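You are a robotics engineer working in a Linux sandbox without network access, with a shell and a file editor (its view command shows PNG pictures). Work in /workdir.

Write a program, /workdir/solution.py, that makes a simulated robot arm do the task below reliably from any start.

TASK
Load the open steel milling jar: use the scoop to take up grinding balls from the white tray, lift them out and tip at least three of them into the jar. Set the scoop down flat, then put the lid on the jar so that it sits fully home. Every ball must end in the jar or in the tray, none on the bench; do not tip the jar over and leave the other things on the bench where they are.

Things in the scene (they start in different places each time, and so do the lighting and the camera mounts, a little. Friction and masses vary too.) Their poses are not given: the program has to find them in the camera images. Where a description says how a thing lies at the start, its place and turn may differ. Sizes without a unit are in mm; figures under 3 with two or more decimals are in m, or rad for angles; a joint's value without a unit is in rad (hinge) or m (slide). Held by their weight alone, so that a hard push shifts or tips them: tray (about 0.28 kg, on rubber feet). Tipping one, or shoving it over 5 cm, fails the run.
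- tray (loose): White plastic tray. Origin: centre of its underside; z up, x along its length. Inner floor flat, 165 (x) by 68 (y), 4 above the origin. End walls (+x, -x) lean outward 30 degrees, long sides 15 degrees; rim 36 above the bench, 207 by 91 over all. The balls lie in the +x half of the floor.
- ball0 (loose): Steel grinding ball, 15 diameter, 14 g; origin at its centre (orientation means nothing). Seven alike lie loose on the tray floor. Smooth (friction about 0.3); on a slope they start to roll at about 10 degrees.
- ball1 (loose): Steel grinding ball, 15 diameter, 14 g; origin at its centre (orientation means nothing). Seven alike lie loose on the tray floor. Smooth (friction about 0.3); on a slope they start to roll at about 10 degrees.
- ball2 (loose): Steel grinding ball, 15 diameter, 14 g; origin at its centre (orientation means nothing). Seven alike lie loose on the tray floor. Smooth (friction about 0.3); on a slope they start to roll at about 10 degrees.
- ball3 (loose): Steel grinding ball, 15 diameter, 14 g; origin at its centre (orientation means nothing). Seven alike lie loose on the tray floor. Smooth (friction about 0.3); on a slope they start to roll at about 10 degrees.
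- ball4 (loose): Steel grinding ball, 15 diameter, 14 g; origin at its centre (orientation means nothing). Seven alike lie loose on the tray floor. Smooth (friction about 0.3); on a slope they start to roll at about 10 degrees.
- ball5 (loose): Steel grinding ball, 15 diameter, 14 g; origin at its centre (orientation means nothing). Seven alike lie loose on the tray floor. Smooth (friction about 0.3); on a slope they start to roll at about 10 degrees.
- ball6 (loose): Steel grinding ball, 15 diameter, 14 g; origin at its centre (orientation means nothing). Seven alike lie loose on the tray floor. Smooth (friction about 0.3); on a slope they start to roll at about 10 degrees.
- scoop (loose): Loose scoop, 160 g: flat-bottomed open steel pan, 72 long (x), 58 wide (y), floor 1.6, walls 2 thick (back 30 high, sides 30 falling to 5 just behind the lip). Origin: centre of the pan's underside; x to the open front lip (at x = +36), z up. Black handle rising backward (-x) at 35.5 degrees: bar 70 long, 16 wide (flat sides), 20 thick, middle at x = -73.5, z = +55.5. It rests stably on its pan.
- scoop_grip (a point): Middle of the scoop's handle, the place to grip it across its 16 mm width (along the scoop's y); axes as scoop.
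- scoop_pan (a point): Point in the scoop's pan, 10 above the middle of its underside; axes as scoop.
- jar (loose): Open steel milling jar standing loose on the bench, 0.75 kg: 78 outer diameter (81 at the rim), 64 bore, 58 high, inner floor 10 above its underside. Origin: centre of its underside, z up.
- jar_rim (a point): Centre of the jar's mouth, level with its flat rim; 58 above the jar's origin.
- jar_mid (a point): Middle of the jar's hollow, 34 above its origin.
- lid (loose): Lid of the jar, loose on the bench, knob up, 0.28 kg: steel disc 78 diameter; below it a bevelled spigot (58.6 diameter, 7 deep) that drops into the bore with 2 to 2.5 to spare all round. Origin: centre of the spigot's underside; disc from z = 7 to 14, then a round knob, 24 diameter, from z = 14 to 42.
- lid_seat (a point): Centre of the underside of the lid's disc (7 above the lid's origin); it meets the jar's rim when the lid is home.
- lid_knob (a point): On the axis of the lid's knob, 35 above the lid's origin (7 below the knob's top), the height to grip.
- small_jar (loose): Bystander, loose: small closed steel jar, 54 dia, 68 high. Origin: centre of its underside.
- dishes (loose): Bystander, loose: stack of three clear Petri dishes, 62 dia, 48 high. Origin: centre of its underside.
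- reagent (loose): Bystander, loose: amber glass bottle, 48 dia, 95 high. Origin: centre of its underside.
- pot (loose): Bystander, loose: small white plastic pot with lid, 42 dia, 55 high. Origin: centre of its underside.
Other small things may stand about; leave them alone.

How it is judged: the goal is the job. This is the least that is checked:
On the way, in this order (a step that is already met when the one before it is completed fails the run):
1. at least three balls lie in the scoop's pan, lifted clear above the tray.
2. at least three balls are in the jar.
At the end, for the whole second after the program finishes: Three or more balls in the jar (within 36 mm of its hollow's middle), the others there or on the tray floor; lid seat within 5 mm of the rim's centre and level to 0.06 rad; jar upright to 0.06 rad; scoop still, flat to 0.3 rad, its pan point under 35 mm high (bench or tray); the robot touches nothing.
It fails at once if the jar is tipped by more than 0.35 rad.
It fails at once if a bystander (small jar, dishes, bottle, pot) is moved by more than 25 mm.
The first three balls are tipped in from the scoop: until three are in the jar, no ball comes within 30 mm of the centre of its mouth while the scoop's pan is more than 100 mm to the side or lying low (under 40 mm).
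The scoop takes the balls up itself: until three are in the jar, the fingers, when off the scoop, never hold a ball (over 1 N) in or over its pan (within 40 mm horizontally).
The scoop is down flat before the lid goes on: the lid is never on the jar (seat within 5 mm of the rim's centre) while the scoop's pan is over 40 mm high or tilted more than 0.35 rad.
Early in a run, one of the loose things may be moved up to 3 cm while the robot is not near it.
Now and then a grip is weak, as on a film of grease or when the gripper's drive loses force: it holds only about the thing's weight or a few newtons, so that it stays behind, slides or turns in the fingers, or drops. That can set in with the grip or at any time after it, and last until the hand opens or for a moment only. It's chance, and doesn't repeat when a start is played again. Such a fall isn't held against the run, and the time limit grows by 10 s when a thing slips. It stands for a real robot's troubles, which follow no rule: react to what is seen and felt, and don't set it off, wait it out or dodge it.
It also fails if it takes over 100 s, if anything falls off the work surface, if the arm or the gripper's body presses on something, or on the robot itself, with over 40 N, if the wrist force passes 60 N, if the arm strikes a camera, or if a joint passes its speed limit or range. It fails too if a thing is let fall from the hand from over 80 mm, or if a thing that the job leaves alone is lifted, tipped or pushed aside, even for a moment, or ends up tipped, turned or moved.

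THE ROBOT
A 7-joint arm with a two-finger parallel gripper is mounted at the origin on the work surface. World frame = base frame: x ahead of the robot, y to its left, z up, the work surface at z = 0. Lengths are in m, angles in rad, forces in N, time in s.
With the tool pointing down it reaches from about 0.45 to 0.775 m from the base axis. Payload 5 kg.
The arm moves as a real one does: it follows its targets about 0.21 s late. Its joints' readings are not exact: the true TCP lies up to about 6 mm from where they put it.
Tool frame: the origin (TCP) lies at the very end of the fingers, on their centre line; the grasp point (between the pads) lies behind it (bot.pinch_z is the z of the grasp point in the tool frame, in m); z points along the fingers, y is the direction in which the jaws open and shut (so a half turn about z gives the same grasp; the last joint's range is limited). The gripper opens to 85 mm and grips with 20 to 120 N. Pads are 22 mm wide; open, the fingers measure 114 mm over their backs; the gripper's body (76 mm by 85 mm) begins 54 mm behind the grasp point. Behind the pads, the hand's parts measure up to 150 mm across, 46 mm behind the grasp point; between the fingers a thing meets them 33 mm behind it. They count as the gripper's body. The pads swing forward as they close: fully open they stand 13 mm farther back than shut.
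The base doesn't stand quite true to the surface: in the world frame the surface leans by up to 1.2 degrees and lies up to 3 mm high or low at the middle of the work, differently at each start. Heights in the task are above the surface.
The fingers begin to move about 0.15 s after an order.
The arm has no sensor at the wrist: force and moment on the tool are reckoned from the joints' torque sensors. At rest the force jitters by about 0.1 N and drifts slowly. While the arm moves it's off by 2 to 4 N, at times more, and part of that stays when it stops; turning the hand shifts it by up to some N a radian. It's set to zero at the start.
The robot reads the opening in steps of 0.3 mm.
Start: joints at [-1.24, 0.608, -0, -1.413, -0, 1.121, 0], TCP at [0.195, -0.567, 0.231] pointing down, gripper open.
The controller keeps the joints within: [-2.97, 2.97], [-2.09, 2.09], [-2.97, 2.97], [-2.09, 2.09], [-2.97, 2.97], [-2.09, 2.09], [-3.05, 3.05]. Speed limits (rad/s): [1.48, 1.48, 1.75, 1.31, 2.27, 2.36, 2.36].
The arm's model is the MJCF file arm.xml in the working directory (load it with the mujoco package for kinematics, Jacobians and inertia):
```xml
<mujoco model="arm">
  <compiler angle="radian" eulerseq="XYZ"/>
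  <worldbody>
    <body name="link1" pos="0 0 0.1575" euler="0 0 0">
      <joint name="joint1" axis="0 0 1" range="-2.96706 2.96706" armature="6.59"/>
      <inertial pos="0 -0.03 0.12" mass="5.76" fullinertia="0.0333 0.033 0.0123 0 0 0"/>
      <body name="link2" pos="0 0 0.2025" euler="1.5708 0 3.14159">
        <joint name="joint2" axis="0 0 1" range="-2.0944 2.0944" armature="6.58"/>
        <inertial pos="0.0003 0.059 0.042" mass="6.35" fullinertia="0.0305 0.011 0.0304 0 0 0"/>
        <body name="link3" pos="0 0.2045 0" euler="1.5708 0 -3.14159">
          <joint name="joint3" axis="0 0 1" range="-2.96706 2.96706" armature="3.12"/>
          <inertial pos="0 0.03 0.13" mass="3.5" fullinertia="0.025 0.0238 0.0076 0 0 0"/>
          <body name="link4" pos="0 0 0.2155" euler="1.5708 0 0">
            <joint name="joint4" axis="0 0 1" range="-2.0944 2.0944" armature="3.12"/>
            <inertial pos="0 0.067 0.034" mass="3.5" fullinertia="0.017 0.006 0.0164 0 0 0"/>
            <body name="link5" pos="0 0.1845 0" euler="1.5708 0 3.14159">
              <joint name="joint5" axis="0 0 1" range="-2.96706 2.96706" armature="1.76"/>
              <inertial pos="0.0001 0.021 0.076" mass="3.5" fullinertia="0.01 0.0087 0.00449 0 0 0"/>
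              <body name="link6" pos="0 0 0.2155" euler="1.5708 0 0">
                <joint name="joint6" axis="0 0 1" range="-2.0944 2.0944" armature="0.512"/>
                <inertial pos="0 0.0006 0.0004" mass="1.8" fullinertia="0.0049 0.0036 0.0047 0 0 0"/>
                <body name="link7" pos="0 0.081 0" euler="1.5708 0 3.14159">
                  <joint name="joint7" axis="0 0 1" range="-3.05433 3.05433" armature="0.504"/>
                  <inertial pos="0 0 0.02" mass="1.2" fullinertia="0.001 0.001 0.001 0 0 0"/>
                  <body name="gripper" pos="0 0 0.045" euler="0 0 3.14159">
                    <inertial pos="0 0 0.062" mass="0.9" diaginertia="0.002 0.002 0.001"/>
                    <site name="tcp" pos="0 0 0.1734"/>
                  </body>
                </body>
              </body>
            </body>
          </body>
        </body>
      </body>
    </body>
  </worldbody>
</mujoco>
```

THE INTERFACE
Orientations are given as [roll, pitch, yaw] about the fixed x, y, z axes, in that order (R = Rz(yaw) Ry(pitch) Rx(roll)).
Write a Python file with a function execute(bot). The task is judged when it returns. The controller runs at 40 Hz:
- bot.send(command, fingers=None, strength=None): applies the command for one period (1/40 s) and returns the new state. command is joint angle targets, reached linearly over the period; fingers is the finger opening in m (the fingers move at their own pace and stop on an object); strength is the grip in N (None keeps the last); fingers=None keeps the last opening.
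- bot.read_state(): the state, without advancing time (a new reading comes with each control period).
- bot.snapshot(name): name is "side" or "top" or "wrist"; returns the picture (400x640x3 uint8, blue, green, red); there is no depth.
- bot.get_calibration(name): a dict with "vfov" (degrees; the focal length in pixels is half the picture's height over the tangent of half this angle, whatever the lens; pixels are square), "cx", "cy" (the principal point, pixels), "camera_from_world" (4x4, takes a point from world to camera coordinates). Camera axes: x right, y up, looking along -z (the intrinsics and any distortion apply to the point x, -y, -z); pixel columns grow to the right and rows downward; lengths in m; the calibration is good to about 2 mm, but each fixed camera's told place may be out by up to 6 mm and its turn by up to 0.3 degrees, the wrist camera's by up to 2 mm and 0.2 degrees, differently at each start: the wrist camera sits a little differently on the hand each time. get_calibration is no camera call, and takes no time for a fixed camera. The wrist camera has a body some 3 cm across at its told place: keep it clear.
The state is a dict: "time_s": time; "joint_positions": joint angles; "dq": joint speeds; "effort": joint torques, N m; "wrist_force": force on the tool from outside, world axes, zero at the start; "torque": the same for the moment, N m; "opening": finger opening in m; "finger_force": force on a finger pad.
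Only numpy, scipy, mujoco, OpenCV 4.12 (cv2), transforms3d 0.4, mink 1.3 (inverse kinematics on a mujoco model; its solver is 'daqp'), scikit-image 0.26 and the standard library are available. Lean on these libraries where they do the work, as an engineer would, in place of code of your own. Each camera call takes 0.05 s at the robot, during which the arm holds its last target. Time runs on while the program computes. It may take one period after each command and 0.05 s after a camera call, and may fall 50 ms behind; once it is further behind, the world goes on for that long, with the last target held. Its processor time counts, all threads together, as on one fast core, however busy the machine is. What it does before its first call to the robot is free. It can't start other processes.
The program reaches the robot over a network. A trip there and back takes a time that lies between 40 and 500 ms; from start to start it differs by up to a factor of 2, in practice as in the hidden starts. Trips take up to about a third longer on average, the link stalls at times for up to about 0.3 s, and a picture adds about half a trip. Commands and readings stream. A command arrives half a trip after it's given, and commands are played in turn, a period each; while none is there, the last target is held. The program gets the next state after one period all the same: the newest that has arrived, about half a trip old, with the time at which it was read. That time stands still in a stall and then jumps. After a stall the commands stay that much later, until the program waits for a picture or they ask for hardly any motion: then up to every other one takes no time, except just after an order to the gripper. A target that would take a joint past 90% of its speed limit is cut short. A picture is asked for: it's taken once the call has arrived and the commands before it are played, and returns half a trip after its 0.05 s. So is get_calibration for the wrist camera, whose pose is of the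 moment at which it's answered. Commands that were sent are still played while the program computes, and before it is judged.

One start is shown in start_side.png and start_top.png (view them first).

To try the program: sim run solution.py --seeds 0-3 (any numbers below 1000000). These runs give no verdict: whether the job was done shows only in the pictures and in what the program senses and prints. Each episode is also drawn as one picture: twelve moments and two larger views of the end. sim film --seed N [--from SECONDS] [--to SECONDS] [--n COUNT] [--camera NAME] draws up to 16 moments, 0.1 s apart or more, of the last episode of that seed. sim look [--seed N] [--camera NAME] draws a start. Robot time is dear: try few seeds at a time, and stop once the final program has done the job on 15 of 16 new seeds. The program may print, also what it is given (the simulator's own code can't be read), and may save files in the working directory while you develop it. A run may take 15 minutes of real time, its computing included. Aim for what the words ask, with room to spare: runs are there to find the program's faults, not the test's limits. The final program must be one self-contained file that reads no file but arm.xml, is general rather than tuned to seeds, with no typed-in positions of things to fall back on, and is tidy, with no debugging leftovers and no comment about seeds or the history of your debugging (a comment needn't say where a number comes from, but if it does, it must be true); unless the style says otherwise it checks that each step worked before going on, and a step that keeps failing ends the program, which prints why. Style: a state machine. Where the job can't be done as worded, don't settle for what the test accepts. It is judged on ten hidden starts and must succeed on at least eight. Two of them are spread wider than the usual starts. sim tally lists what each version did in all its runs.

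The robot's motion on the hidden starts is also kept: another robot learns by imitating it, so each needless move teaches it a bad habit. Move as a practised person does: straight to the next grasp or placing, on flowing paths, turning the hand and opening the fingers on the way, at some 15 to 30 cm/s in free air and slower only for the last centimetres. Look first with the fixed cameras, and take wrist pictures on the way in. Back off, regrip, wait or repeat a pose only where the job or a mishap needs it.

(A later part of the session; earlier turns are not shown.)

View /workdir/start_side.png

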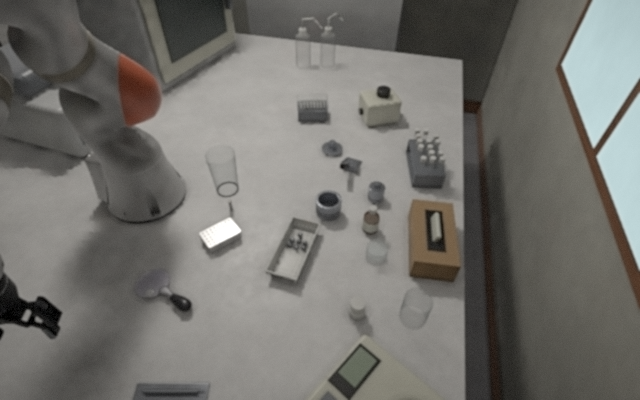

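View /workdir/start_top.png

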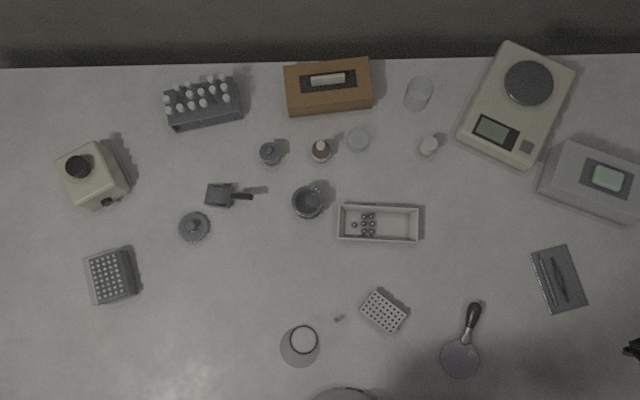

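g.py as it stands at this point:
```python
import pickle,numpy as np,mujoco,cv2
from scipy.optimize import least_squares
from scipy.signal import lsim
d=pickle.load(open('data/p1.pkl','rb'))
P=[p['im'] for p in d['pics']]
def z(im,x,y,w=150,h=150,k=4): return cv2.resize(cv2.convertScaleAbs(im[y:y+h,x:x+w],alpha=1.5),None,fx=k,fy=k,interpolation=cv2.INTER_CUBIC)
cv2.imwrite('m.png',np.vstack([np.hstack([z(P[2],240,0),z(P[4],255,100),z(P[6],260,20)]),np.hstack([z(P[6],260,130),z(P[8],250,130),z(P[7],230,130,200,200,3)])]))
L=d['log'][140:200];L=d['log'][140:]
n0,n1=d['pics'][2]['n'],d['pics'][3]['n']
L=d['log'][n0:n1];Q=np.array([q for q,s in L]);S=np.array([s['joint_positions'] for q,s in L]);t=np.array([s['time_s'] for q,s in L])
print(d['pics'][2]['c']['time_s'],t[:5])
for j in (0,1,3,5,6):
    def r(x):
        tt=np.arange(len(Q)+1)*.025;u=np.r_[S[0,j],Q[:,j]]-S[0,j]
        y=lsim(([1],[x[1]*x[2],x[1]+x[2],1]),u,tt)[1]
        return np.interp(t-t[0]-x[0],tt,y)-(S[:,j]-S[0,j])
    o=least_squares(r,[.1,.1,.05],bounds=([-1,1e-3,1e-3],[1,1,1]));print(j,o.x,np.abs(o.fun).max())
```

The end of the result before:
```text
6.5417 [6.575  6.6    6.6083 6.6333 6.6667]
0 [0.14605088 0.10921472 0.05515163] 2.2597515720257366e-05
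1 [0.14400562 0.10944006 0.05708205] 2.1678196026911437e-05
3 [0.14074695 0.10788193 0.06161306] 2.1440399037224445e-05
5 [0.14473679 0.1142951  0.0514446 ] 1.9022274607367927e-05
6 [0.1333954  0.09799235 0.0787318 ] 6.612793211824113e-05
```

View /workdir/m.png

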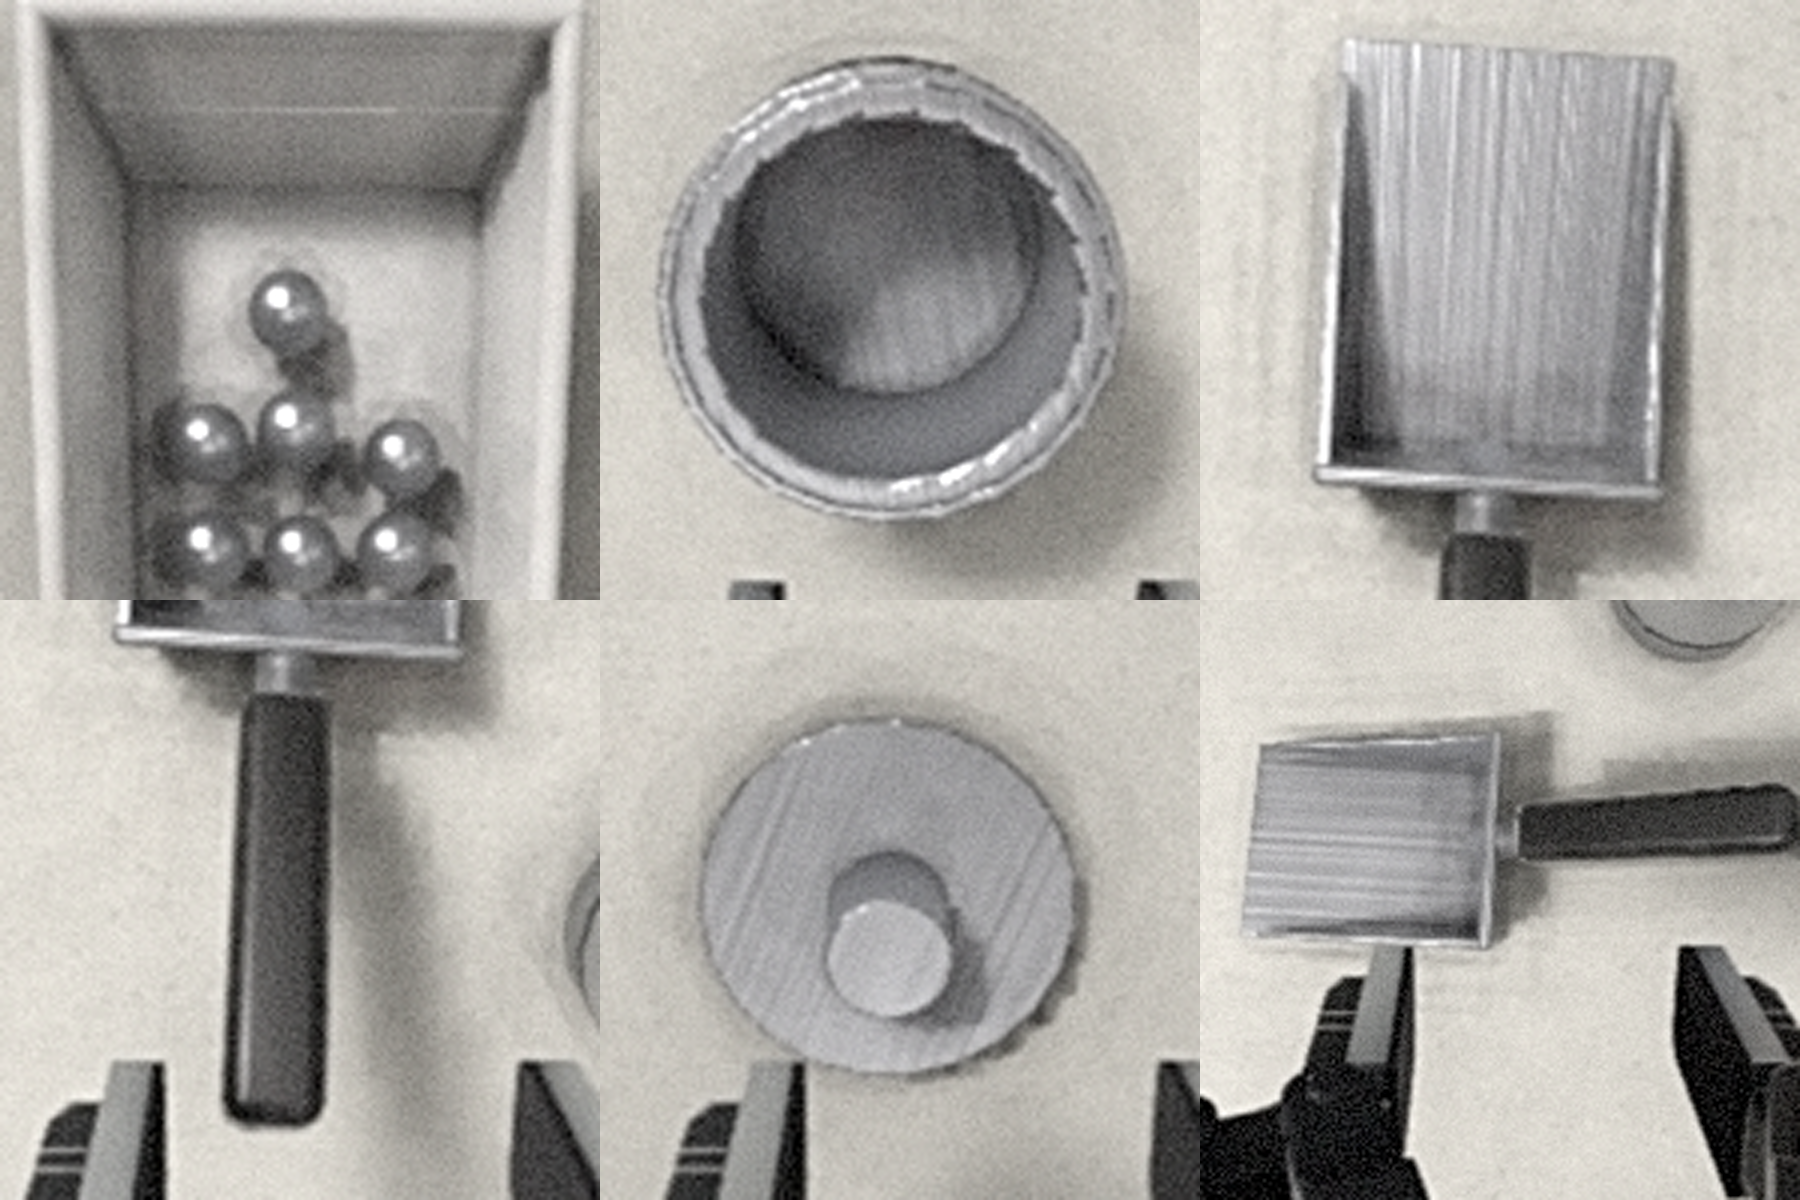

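```bash
cd /workdir; for s in $(seq 12 59); do f=$(sim look --seed $s --camera top | awk '{print $2}'); mv $f looks/top_$s.png; done
cat > vis.py <<'E'
"""Load a milling jar with grinding balls from a tray, using a scoop, and put its lid on."""
from dataclasses import dataclass

import cv2
import mink
import mujoco
import numpy as np
from scipy import ndimage, signal
from scipy.optimize import least_squares
from scipy.spatial.transform import Rotation

cv2.setNumThreads(1)

MM = 1e-3
DEG = np.pi / 180
UP = np.array([0.0, 0.0, 1.0])


# ---------------------------------------------------------------- poses

def pose(position=(0, 0, 0), yaw=0.0, pitch=0.0, roll=0.0):
    """A 4x4 pose. Positive pitch dips the x axis."""
    T = np.eye(4)
    T[:3, :3] = Rotation.from_euler("xyz", [roll, pitch, yaw]).as_matrix()
    T[:3, 3] = position
    return T


def inv(T):
    return np.linalg.inv(T)


def apply(T, points):
    return np.asarray(points) @ T[:3, :3].T + T[:3, 3]


def heading(T):
    return np.arctan2(T[1, 0], T[0, 0])


def wrap(angle):
    return (angle + np.pi) % (2 * np.pi) - np.pi


def raised(T, height):
    return pose(height * UP) @ T


# ---------------------------------------------------------------- outlines of the things
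# An outline is an array with one row per edge sample: point, tangent, shade. Seen from above,
# the left of the tangent is the lighter side (shade +1), the darker (-1) or either (0).

def line(a, b, shade=0, spacing=7.0):
    a, b = np.array(a, float), np.array(b, float)
    length = np.linalg.norm(b - a)
    n = max(2, round(length / spacing))
    points = a + np.outer((np.arange(n) + 0.5) / n, b - a)
    return np.c_[points * MM, np.tile((b - a) / length, (n, 1)), np.full(n, shade)]


def ring(radius, z, shade=0, n=40):
    angle = np.arange(n) * 2 * np.pi / n
    c, s = np.cos(angle), np.sin(angle)
    return np.c_[radius * MM * c, radius * MM * s, np.full(n, z * MM), -s, c, np.zeros(n), np.full(n, shade)]


def rectangle(length, width, z, shade=0):
    corners = [(x * length / 2, y * width / 2, z) for x, y in ((1, -1), (1, 1), (-1, 1), (-1, -1))]
    return np.vstack([line(corners[i - 1], corners[i], shade, 10 if i % 2 == 0 else 6) for i in range(4)])


HANDLE_SLOPE = 35.5 * DEG
SCOOP_GRIP = np.array([-73.5, 0, 55.5]) * MM


def on_handle(along, y, above):
    c, s = np.cos(HANDLE_SLOPE), np.sin(HANDLE_SLOPE)
    return SCOOP_GRIP / MM + (-c * along + s * above, y, s * along + c * above)


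def scoop_outline(eye):
    """The handle's outline is its lower edge on a side that faces the eye, else its upper edge."""
    left, right = (-8 if side * eye[1] > 8 * MM else 8 for side in (1, -1))
    return np.vstack([
        line((36, -28, 1), (36, 28, 1), 0, 4),
        line((30, 29, 6), (-34, 29, 30)), line((-34, -29, 30), (30, -29, 6)),
        line((-36, 29, 30), (-36, 8, 30), 0, 5), line((-36, -8, 30), (-36, -29, 30), 0, 5),
        line(on_handle(-32, 8, left), on_handle(32, 8, left), -1, 5),
        line(on_handle(32, -8, right), on_handle(-32, -8, right), -1, 5),
        line(on_handle(34, 6, 9), on_handle(34, -6, 9), -1, 4),
        line(on_handle(-35, -6, 0), on_handle(-35, 6, 0), -1, 4)])


def tray_outline(eye):
    return np.vstack([rectangle(207, 91, 35.5, 1), rectangle(202, 85, 36, -1), rectangle(165, 68, 4)])


def jar_outline(eye):
    return np.vstack([ring(32, 58, -1), ring(40.5, 57)])


def lid_outline(eye):
    return np.vstack([ring(39, 13.5, n=48), ring(12, 41.5, n=20)])


# ---------------------------------------------------------------- pictures

class View:
    """One picture and the camera that took it."""

    def __init__(self, image, calibration, camera_from_world=None):
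        self.image = image
        self.from_world = calibration["camera_from_world"] if camera_from_world is None else camera_from_world
        self.eye = inv(self.from_world)[:3, 3]
        self.focal = image.shape[0] / 2 / np.tan(calibration["vfov"] * DEG / 2)
        self.centre = np.array([calibration["cx"], calibration["cy"]])
        log = np.log(image.astype(np.float32) + 12)
        self.tone = cv2.GaussianBlur(log.mean(axis=2), (0, 0), 0.6)
        self.blueness = cv2.GaussianBlur(log[..., 0] - log[..., 2], (0, 0), 1.0)
        self.clear = np.zeros(image.shape[:2], np.uint8)
        self.clear[2:-2, 2:-2] = 1

    def project(self, points):
        p = apply(self.from_world, points)
        return self.centre + self.focal * p[..., :2] * (1, -1) / np.maximum(-p[..., 2:], 1e-3)

    def hide(self, points, margin=3):
        """Ignore the part of the picture that the hull of these points covers."""
        hull = cv2.convexHull(np.round(self.project(points)).astype(np.int32))
        cv2.fillConvexPoly(self.clear, hull, 0)
        cv2.polylines(self.clear, [hull], True, 0, 2 * margin)

    @staticmethod
    def sample(layer, pixels, border=cv2.BORDER_REPLICATE):
        pixels = pixels.astype(np.float32)
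        flat = pixels.reshape(len(pixels), -1, 2)
        return cv2.remap(layer, flat, None, cv2.INTER_LINEAR, borderMode=border).reshape(pixels.shape[:-1])

    def search(self, outline, centre, reach, yaws, step):
        """Score an upright thing's outline over a grid of places and turns about a centre.

        Returns the grid of places, and for each the best score (0 to 1) and its yaw."""
        edges = outline(apply(inv(pose(centre)), self.eye) * (1, 0, 1))
        pad = int(np.hypot(edges[:, 0], edges[:, 1]).max() / step) + 2
        nx, ny = (int(r / step) for r in reach)
        grid = np.stack(np.meshgrid(np.arange(-nx - pad, nx + pad + 1), np.arange(-ny - pad, ny + pad + 1),
                                    [0], indexing="ij"), -1)[:, :, 0] * step + centre
        level_step = 10 * MM
        levels = np.round(edges[:, 2] / level_step).astype(int)
        slopes, responses = {}, {}
        for level in set(levels):
            pixels = self.project(grid + edges[levels == level, 2].mean() * UP)
            tone = self.sample(self.tone, pixels)
            gx, gy = (cv2.Sobel(tone, -1, *order, scale=0.25) for order in ((0, 1), (1, 0)))
            gain = self.sample(self.clear, pixels, cv2.BORDER_CONSTANT) / np.sqrt(gx * gx + gy * gy + 0.08 ** 2)
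            slopes[level] = gx * gain, gy * gain

        def response(level, sector, signed):
            if (level, sector, signed) not in responses:
                gx, gy = slopes[level]
                c, s = np.float32(np.cos(sector * np.pi / 12)), np.float32(np.sin(sector * np.pi / 12))
                across, along = gy * c - gx * s, gx * c + gy * s
                responses[level, sector, signed] = (across if signed else np.abs(across)) - 0.7 * np.abs(along)
            return responses[level, sector, signed]

        scores = np.zeros((len(yaws), 2 * nx + 1, 2 * ny + 1), np.float32)
        for score, yaw in zip(scores, yaws):
            cells = np.round(apply(pose(yaw=yaw), edges[:, :3])[:, :2] / step).astype(int) + pad
            direction = np.arctan2(edges[:, 4], edges[:, 3]) + yaw + np.pi * (edges[:, 6] < 0)
            sectors = np.round(direction * 12 / np.pi).astype(int)
            for (i, j), level, sector, signed in zip(cells, levels, sectors, edges[:, 6] != 0):
                score += response(level, sector % (24 if signed else 12), signed)[i:i + 2 * nx + 1, j:j + 2 * ny + 1]
        return grid[pad:-pad, pad:-pad], scores.max(0) / len(edges), np.asarray(yaws)[scores.argmax(0)]

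    def fit(self, outline, start, sigma, reaches=(5, 3, 2)):
        """Refine a pose on the picture's edges. sigma: how far each of x, y, z, roll, pitch, yaw
        may be out. Returns the pose and the share of the unhidden outline that lies on an edge."""
        edges = outline(apply(inv(start), self.eye))
        x = np.zeros(6)

        def moved(x):
            return start @ pose(x[:3] * sigma[:3], *(x[3:] * sigma[3:])[::-1])

        for reach in reaches:
            T = moved(x)
            pixels = self.project(apply(T, edges[:, :3]))
            seen = self.sample(self.clear, pixels, cv2.BORDER_CONSTANT) > 0
            if seen.sum() < 10:
                return start, 0.0
            points, shade, pixels = edges[seen, :3], edges[seen, 6:], pixels[seen]
            along = self.project(apply(T, points + MM * edges[seen, 3:6])) - pixels
            along /= np.linalg.norm(along, axis=1, keepdims=True)
            left = np.c_[along[:, 1], -along[:, 0]]
            offsets = np.arange(-reach - 0.75, reach + 0.8, 0.25)
            patch = (pixels[:, None, None] + offsets[:, None, None] * left[:, None, None]
                     + np.arange(-2, 3)[:, None] * along[:, None, None])
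            tone, blue = (self.sample(layer, patch).mean(axis=2) for layer in (self.tone, self.blueness))
            rise, tint, offsets = tone[:, 6:] - tone[:, :-6], blue[:, 6:] - blue[:, :-6], offsets[3:-3]
            strength = np.where(shade == 0, np.hypot(rise, 2 * tint), np.maximum(rise * shade, 0))
            peaks = strength * (strength == ndimage.maximum_filter1d(strength, 3, axis=1))
            peaks[:, [0, -1]] = 0
            best = (np.sqrt(peaks) * np.exp(-0.5 * (offsets / reach) ** 2)).argmax(axis=1)
            peak = peaks[np.arange(len(best)), best]
            weight = peak / (peak + 0.04)
            targets = pixels + offsets[best, None] * left

            def misses(x):
                return ((self.project(apply(moved(x), points)) - targets) * left).sum(axis=1)

            for _ in range(2):
                robust = weight / np.sqrt(1 + (misses(x) / (0.25 * reach)) ** 2)
                x = least_squares(lambda x: np.r_[misses(x) * robust, x], x, method="lm", max_nfev=2).x
        return moved(x), float(np.mean((np.abs(misses(x)) < 1) & (peak > 0.025)))
E
cat > t_top.py <<'E'
import pickle,sys,time
from vis import *
cal=pickle.load(open('data/p0_0.pkl','rb'))['top'][1]
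out=[]
for s in range(60):
    im=cv2.imread(f'looks/top_{s}.png');t=time.process_time();v=View(im,cal);r=[];big=cv2.resize(im,None,fx=2,fy=2)
    taken=[]
    for n,o,yaws,rad in(('tray',tray_outline,np.arange(0,180,3)*DEG,.08),('jar',jar_outline,[0],.06),('scoop',scoop_outline,np.arange(0,360,5)*DEG,.06),('lid',lid_outline,[0],.05)):
        g,sc,yw=v.search(o,np.array([.58,0,0]),(.25,.5),yaws,.003)
        R=np.hypot(g[...,0],g[...,1]);sc[(R<.38)|(R>.85)]=-1
        for p,rr in taken: sc[np.linalg.norm(g-p,axis=2)<rr]=-1
        i=np.unravel_index(sc.argmax(),sc.shape);T=pose(g[i],yw[i]);taken.append((g[i],rad))
        sec=sc[np.linalg.norm(g-g[i],axis=2)>.035].max()
        r.append(f'{n} {g[i][0]:.2f} {g[i][1]:5.2f} {yw[i]/DEG:3.0f} {sc[i]:.2f}/{sec:.2f}'+('!!' if sec>.75*sc[i] else '  '))
        for p in v.project(apply(T,o(apply(inv(T),v.eye))[:,:3])): cv2.circle(big,tuple(np.round(p*2+.5).astype(int)),1,(0,0,255),-1)
    print(s,*r,round(time.process_time()-t,2));out.append(cv2.resize(big[180:680,240:1040],None,fx=.4,fy=.4,interpolation=cv2.INTER_AREA))
cv2.imwrite('m.png',np.vstack([np.hstack(out[i*6:i*6+6]) for i in range(10)]))
E
python t_top.py
```

View /workdir/m.png

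```text
0 tray 0.51 -0.26  75 0.32/0.15   jar 0.61  0.05   0 0.77/0.49   scoop 0.61  0.31  85 0.70/0.44   lid 0.71  0.22   0 0.58/0.53!! 0.83
1 tray 0.47 -0.26 105 0.22/0.14   jar 0.65  0.16   0 0.77/0.56   scoop 0.47  0.33  75 0.65/0.42   lid 0.58  0.31   0 0.73/0.52   0.84
2 tray 0.62 -0.15  75 0.14/0.07   jar 0.52  0.10   0 0.70/0.47   scoop 0.63  0.31 100 0.56/0.46!! lid 0.36  0.38   0 0.58/0.46!! 0.69
3 tray 0.57 -0.16  90 0.34/0.20   jar 0.58  0.13   0 0.70/0.36   scoop 0.50  0.29  70 0.60/0.52!! lid 0.68  0.21   0 0.62/0.39   0.72
4 tray 0.64 -0.25  78 0.09/0.08!! jar 0.45  0.03   0 0.62/0.46   scoop 0.48  0.27  90 0.71/0.38   lid 0.60  0.23   0 0.64/0.41   0.73
5 tray 0.53 -0.05  84 0.28/0.14   jar 0.70  0.17   0 0.76/0.45   scoop 0.62  0.29  75 0.71/0.37   lid 0.49  0.40   0 0.58/0.52!! 0.75
6 tray 0.45 -0.19  84 0.13/0.09   jar 0.46 -0.01   0 0.69/0.41   scoop 0.61  0.32  85 0.69/0.39   lid 0.37  0.26   0 0.61/0.43   0.85
7 tray 0.51 -0.27  81 0.30/0.14   jar 0.51 -0.04   0 0.76/0.49   scoop 0.50  0.29  75 0.69/0.43   lid 0.59  0.36   0 0.61/0.42   0.74
8 tray 0.45 -0.24  96 0.17/0.08   jar 0.45  0.10   0 0.64/0.46   scoop 0.62  0.29  75 0.69/0.45   lid 0.52  0.31   0 0.54/0.48!! 0.75
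9 tray 0.44 -0.26  99 0.20/0.10   jar 0.60  0.11   0 0.70/0.48   scoop 0.61  0.30  95 0.63/0.42   lid 0.42  0.34   0 0.64/0.51!! 0.72
10 tray 0.65 -0.21  78 0.26/0.16   jar 0.61  0.08   0 0.68/0.42   scoop 0.66  0.30  80 0.61/0.43   lid 0.45  0.42   0 0.52/0.43!! 0.74
11 tray 0.58 -0.20  78 0.16/0.10   jar 0.46 -0.04   0 0.63/0.50!! scoop 0.49  0.27  80 0.66/0.39   lid 0.62  0.24   0 0.66/0.45   0.73
12 tray 0.51 -0.07  81 0.29/0.14   jar 0.70 -0.02   0 0.75/0.39   scoop 0.49  0.30  90 0.71/0.43   lid 0.63  0.26   0 0.60/0.46!! 0.76
13 tray 0.57 -0.12  84 0.26/0.14   jar 0.51  0.14   0 0.60/0.39   scoop 0.63  0.28  90 0.62/0.51!! lid 0.51  0.27   0 0.71/0.42   0.72
14 tray 0.69 -0.08  99 0.25/0.11   jar 0.56 -0.03   0 0.68/0.41   scoop 0.49  0.29 100 0.68/0.44   lid 0.62  0.30   0 0.60/0.50!! 0.66
15 tray 0.48 -0.23  75 0.28/0.12   jar 0.68  0.02   0 0.66/0.38   scoop 0.62  0.26  90 0.68/0.47   lid 0.57  0.42   0 0.55/0.46!! 0.67
16 tray 0.56 -0.28  87 0.33/0.13   jar 0.56  0.03   0 0.72/0.55!! scoop 0.47  0.29 100 0.75/0.41   lid 0.57  0.32   0 0.71/0.44   0.78
17 tray 0.43 -0.25  84 0.25/0.17   jar 0.52 -0.05   0 0.68/0.51   scoop 0.63  0.26 105 0.68/0.40   lid 0.50  0.31   0 0.51/0.50!! 0.75
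18 tray 0.50 -0.24  75 0.17/0.09   jar 0.57  0.07   0 0.75/0.53   scoop 0.64  0.29 100 0.66/0.43   lid 0.43  0.24   0 0.69/0.45   0.68
19 tray 0.52 -0.25  78 0.24/0.12   jar 0.58 -0.02   0 0.66/0.41   scoop 0.60  0.31  75 0.72/0.46   lid 0.47  0.24   0 0.58/0.44   0.54
20 tray 0.48 -0.14  90 0.16/0.07   jar 0.66  0.10   0 0.74/0.38   scoop 0.62  0.31  85 0.72/0.41   lid 0.47  0.27   0 0.57/0.43!! 0.57
21 tray 0.56 -0.20  78 0.20/0.12   jar 0.42 -0.02   0 0.71/0.45   scoop 0.62  0.31  75 0.63/0.40   lid 0.43  0.40   0 0.54/0.44!! 0.63
22 tray 0.48 -0.19  93 0.31/0.15   jar 0.57  0.10   0 0.75/0.40   scoop 0.61  0.28  85 0.69/0.43   lid 0.48  0.23   0 0.56/0.43!! 0.64
23 tray 0.62 -0.25  78 0.24/0.10   jar 0.62  0.10   0 0.66/0.38   scoop 0.65  0.30 100 0.77/0.42   lid 0.47  0.26   0 0.59/0.46!! 0.61
24 tray 0.55 -0.26  87 0.33/0.17   jar 0.51  0.01   0 0.68/0.43   scoop 0.62  0.29  90 0.64/0.51!! lid 0.43  0.36   0 0.71/0.43   0.6
25 tray 0.56 -0.27  87 0.27/0.13   jar 0.56  0.03   0 0.70/0.36   scoop 0.63  0.30 100 0.63/0.38   lid 0.42  0.24   0 0.55/0.39   0.63
26 tray 0.46 -0.08  93 0.22/0.12   jar 0.54  0.07   0 0.76/0.51   scoop 0.50  0.29  85 0.68/0.40   lid 0.62  0.36   0 0.69/0.47   0.74
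27 tray 0.53 -0.16  84 0.28/0.13   jar 0.49  0.04   0 0.69/0.40   scoop 0.53  0.27  80 0.68/0.46   lid 0.65  0.34   0 0.58/0.45!! 0.74
28 tray 0.54 -0.06  75 0.27/0.16   jar 0.67  0.14   0 0.75/0.32   scoop 0.48  0.32 105 0.73/0.48   lid 0.57  0.21   0 0.62/0.42   0.78
29 tray 0.61 -0.08  84 0.32/0.18   jar 0.50  0.01   0 0.72/0.38   scoop 0.47  0.27  90 0.60/0.46!! lid 0.55  0.17   0 0.57/0.38   0.82
30 tray 0.43 -0.20  93 0.36/0.17   jar 0.51  0.05   0 0.71/0.48   scoop 0.60  0.28  90 0.76/0.45   lid 0.49  0.24   0 0.58/0.53!! 0.82
31 tray 0.62 -0.19  87 0.23/0.21!! jar 0.68  0.12   0 0.72/0.44   scoop 0.49  0.33  90 0.67/0.43   lid 0.63  0.26   0 0.52/0.45!! 0.84
32 tray 0.60 -0.22  87 0.23/0.11   jar 0.68  0.02   0 0.77/0.50   scoop 0.48  0.30  95 0.60/0.52!! lid 0.59  0.39   0 0.69/0.55!! 0.79
33 tray 0.51 -0.26  81 0.42/0.19   jar 0.53  0.12   0 0.70/0.53!! scoop 0.50  0.32 100 0.66/0.36   lid 0.63  0.28   0 0.71/0.53!! 0.78
34 tray 0.46 -0.20  93 0.25/0.14   jar 0.58 -0.04   0 0.70/0.41   scoop 0.49  0.28  85 0.73/0.41   lid 0.61  0.17   0 0.59/0.40   0.8
35 tray 0.59 -0.22 102 0.17/0.09   jar 0.51  0.04   0 0.73/0.50   scoop 0.46  0.28  80 0.71/0.37   lid 0.55  0.18   0 0.64/0.43   0.81
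36 tray 0.61 -0.13  87 0.26/0.14   jar 0.44 -0.03   0 0.73/0.38   scoop 0.48  0.31  95 0.63/0.44   lid 0.56  0.19   0 0.55/0.47!! 0.78
37 tray 0.59 -0.28  96 0.32/0.10   jar 0.51 -0.03   0 0.67/0.50   scoop 0.60  0.24 100 0.73/0.50   lid 0.41  0.36   0 0.67/0.50   0.8
38 tray 0.44 -0.21  93 0.25/0.14   jar 0.65  0.07   0 0.72/0.47   scoop 0.50  0.28  80 0.71/0.43   lid 0.65  0.20   0 0.61/0.43   0.79
39 tray 0.45 -0.21  84 0.20/0.12   jar 0.59  0.17   0 0.65/0.40   scoop 0.47  0.31  85 0.74/0.45   lid 0.57  0.42   0 0.58/0.47!! 0.81
40 tray 0.62 -0.28  78 0.21/0.09   jar 0.51  0.14   0 0.68/0.48   scoop 0.60  0.26  90 0.69/0.41   lid 0.51  0.34   0 0.57/0.50!! 0.76
41 tray 0.53 -0.19  99 0.32/0.15   jar 0.66  0.14   0 0.70/0.49   scoop 0.49  0.30  75 0.72/0.39   lid 0.55  0.43   0 0.70/0.47   0.81
42 tray 0.62 -0.17  93 0.30/0.21   jar 0.44 -0.01   0 0.72/0.41   scoop 0.64  0.30 100 0.75/0.48   lid 0.49  0.35   0 0.72/0.40   0.72
43 tray 0.62 -0.25  99 0.37/0.22   jar 0.52  0.11   0 0.67/0.54!! scoop 0.62  0.29  90 0.74/0.39   lid 0.35  0.39   0 0.54/0.54!! 0.8
44 tray 0.56 -0.21 105 0.25/0.13   jar 0.45  0.05   0 0.70/0.37   scoop 0.62  0.28  75 0.58/0.53!! lid 0.52  0.40   0 0.72/0.35   0.55
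45 tray 0.49 -0.29  99 0.27/0.11   jar 0.51  0.10   0 0.75/0.46   scoop 0.64  0.28  75 0.63/0.42   lid 0.47  0.25   0 0.56/0.47!! 0.47
46 tray 0.50 -0.16  93 0.19/0.09   jar 0.67  0.11   0 0.70/0.62!! scoop 0.64  0.31 105 0.65/0.41   lid 0.41  0.42   0 0.71/0.42   0.53
47 tray 0.67 -0.18  78 0.29/0.16   jar 0.61  0.06   0 0.70/0.40   scoop 0.62  0.30  85 0.59/0.42   lid 0.51  0.25   0 0.62/0.38   0.55
48 tray 0.44 -0.24  93 0.34/0.13   jar 0.69  0.15   0 0.72/0.38   scoop 0.47  0.23  70 0.51/0.48!! lid 0.52  0.15   0 0.53/0.40   0.52
49 tray 0.62 -0.28  93 0.28/0.11   jar 0.63  0.11   0 0.73/0.43   scoop 0.48  0.28  95 0.67/0.44   lid 0.59  0.37   0 0.58/0.36   0.52
50 tray 0.48 -0.14 102 0.29/0.14   jar 0.56  0.07   0 0.79/0.50   scoop 0.63  0.31  75 0.79/0.37   lid 0.58  0.43   0 0.56/0.45!! 0.53
51 tray 0.45 -0.17  81 0.25/0.10   jar 0.58 -0.05   0 0.79/0.53   scoop 0.48  0.30  85 0.58/0.48!! lid 0.61  0.24   0 0.68/0.47   0.59
52 tray 0.62 -0.15  75 0.24/0.13   jar 0.51  0.04   0 0.67/0.51!! scoop 0.60  0.30  85 0.83/0.44   lid 0.48  0.34   0 0.59/0.43   0.63
53 tray 0.46 -0.17 102 0.29/0.12   jar 0.60  0.14   0 0.75/0.45   scoop 0.51  0.32 105 0.78/0.45   lid 0.80  0.23   0 0.58/0.54!! 0.64
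54 tray 0.47 -0.13  93 0.20/0.11   jar 0.62  0.00   0 0.73/0.43   scoop 0.63  0.27  90 0.67/0.38   lid 0.39  0.29   0 0.63/0.48!! 0.63
55 tray 0.59 -0.19  81 0.21/0.12   jar 0.58  0.00   0 0.74/0.53   scoop 0.63  0.30  90 0.65/0.39   lid 0.51  0.43   0 0.68/0.48   0.58
56 tray 0.61 -0.20  99 0.21/0.12   jar 0.68  0.07   0 0.81/0.51   scoop 0.50  0.32  85 0.66/0.38   lid 0.65  0.29   0 0.68/0.45   0.5
57 tray 0.60 -0.30  87 0.28/0.12   jar 0.55 -0.05   0 0.74/0.47   scoop 0.49  0.30 100 0.67/0.41   lid 0.58  0.20   0 0.60/0.54!! 0.52
58 tray 0.41 -0.24  81 0.15/0.10   jar 0.67 -0.05   0 0.67/0.46   scoop 0.60  0.26  75 0.65/0.36   lid 0.37  0.39   0 0.64/0.43   0.61
59 tray 0.48 -0.25  84 0.29/0.14   jar 0.51  0.06   0 0.76/0.36   scoop 0.50  0.35 105 0.71/0.44   lid 0.68  0.19   0 0.52/0.41!! 0.64
```

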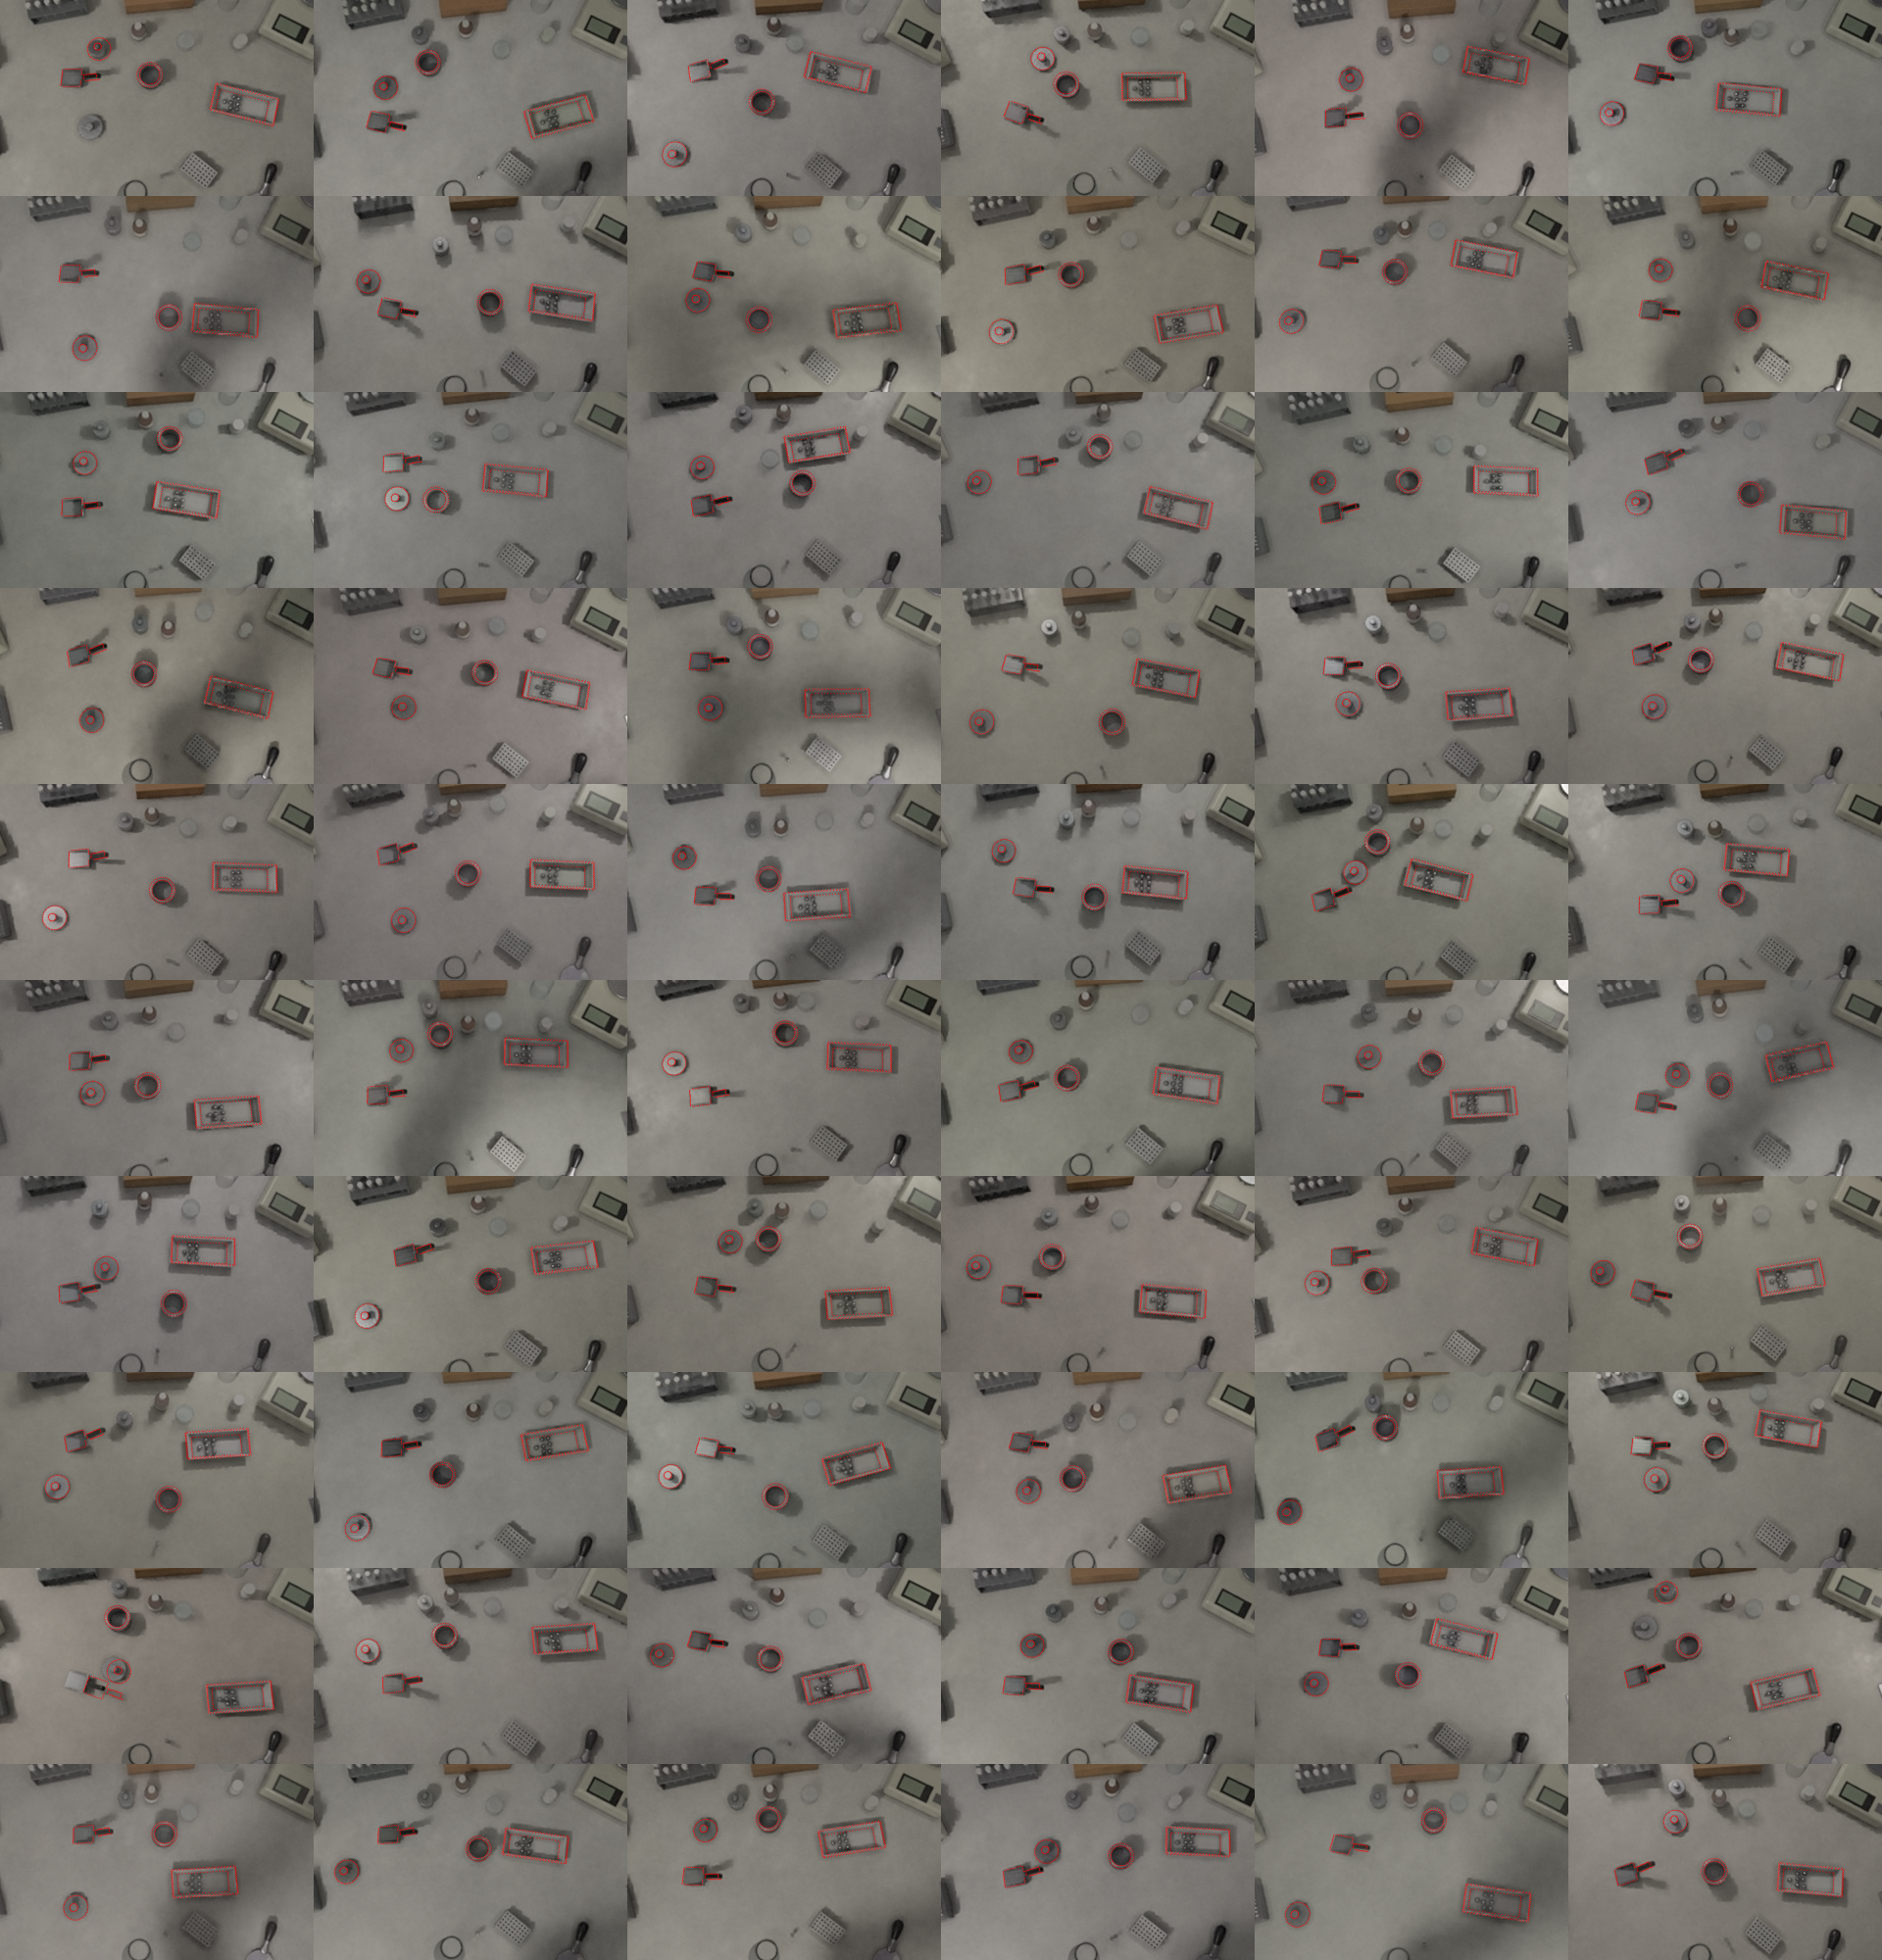

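```bash
cd /workdir; cat > g.py <<'E'
import cv2,numpy as np
rows=[]
for s in (0,53,48,17,43,4,31,13):
    im=cv2.imread(f'looks/top_{s}.png');log=np.log(im.astype('f')+12)
    def bg(l):
        sm=cv2.resize(l,None,fx=1/8,fy=1/8,interpolation=cv2.INTER_AREA)
        from scipy import ndimage
        return cv2.resize(ndimage.median_filter(sm,13),(640,400))
    t=log.mean(2);b=cv2.GaussianBlur(log[...,0]-.5*log[...,1]-.5*log[...,2],(0,0),1.2)
    f=lambda a:cv2.cvtColor(np.clip(a*255,0,255).astype('u1'),cv2.COLOR_GRAY2BGR)
    rows.append(np.hstack([x[90:320,120:520] for x in (im,f((bg(t)-t)/1.0),f((b-bg(b))/.12))]))
cv2.imwrite('m.png',np.vstack(rows))
E
python g.py
```

View /workdir/m.png

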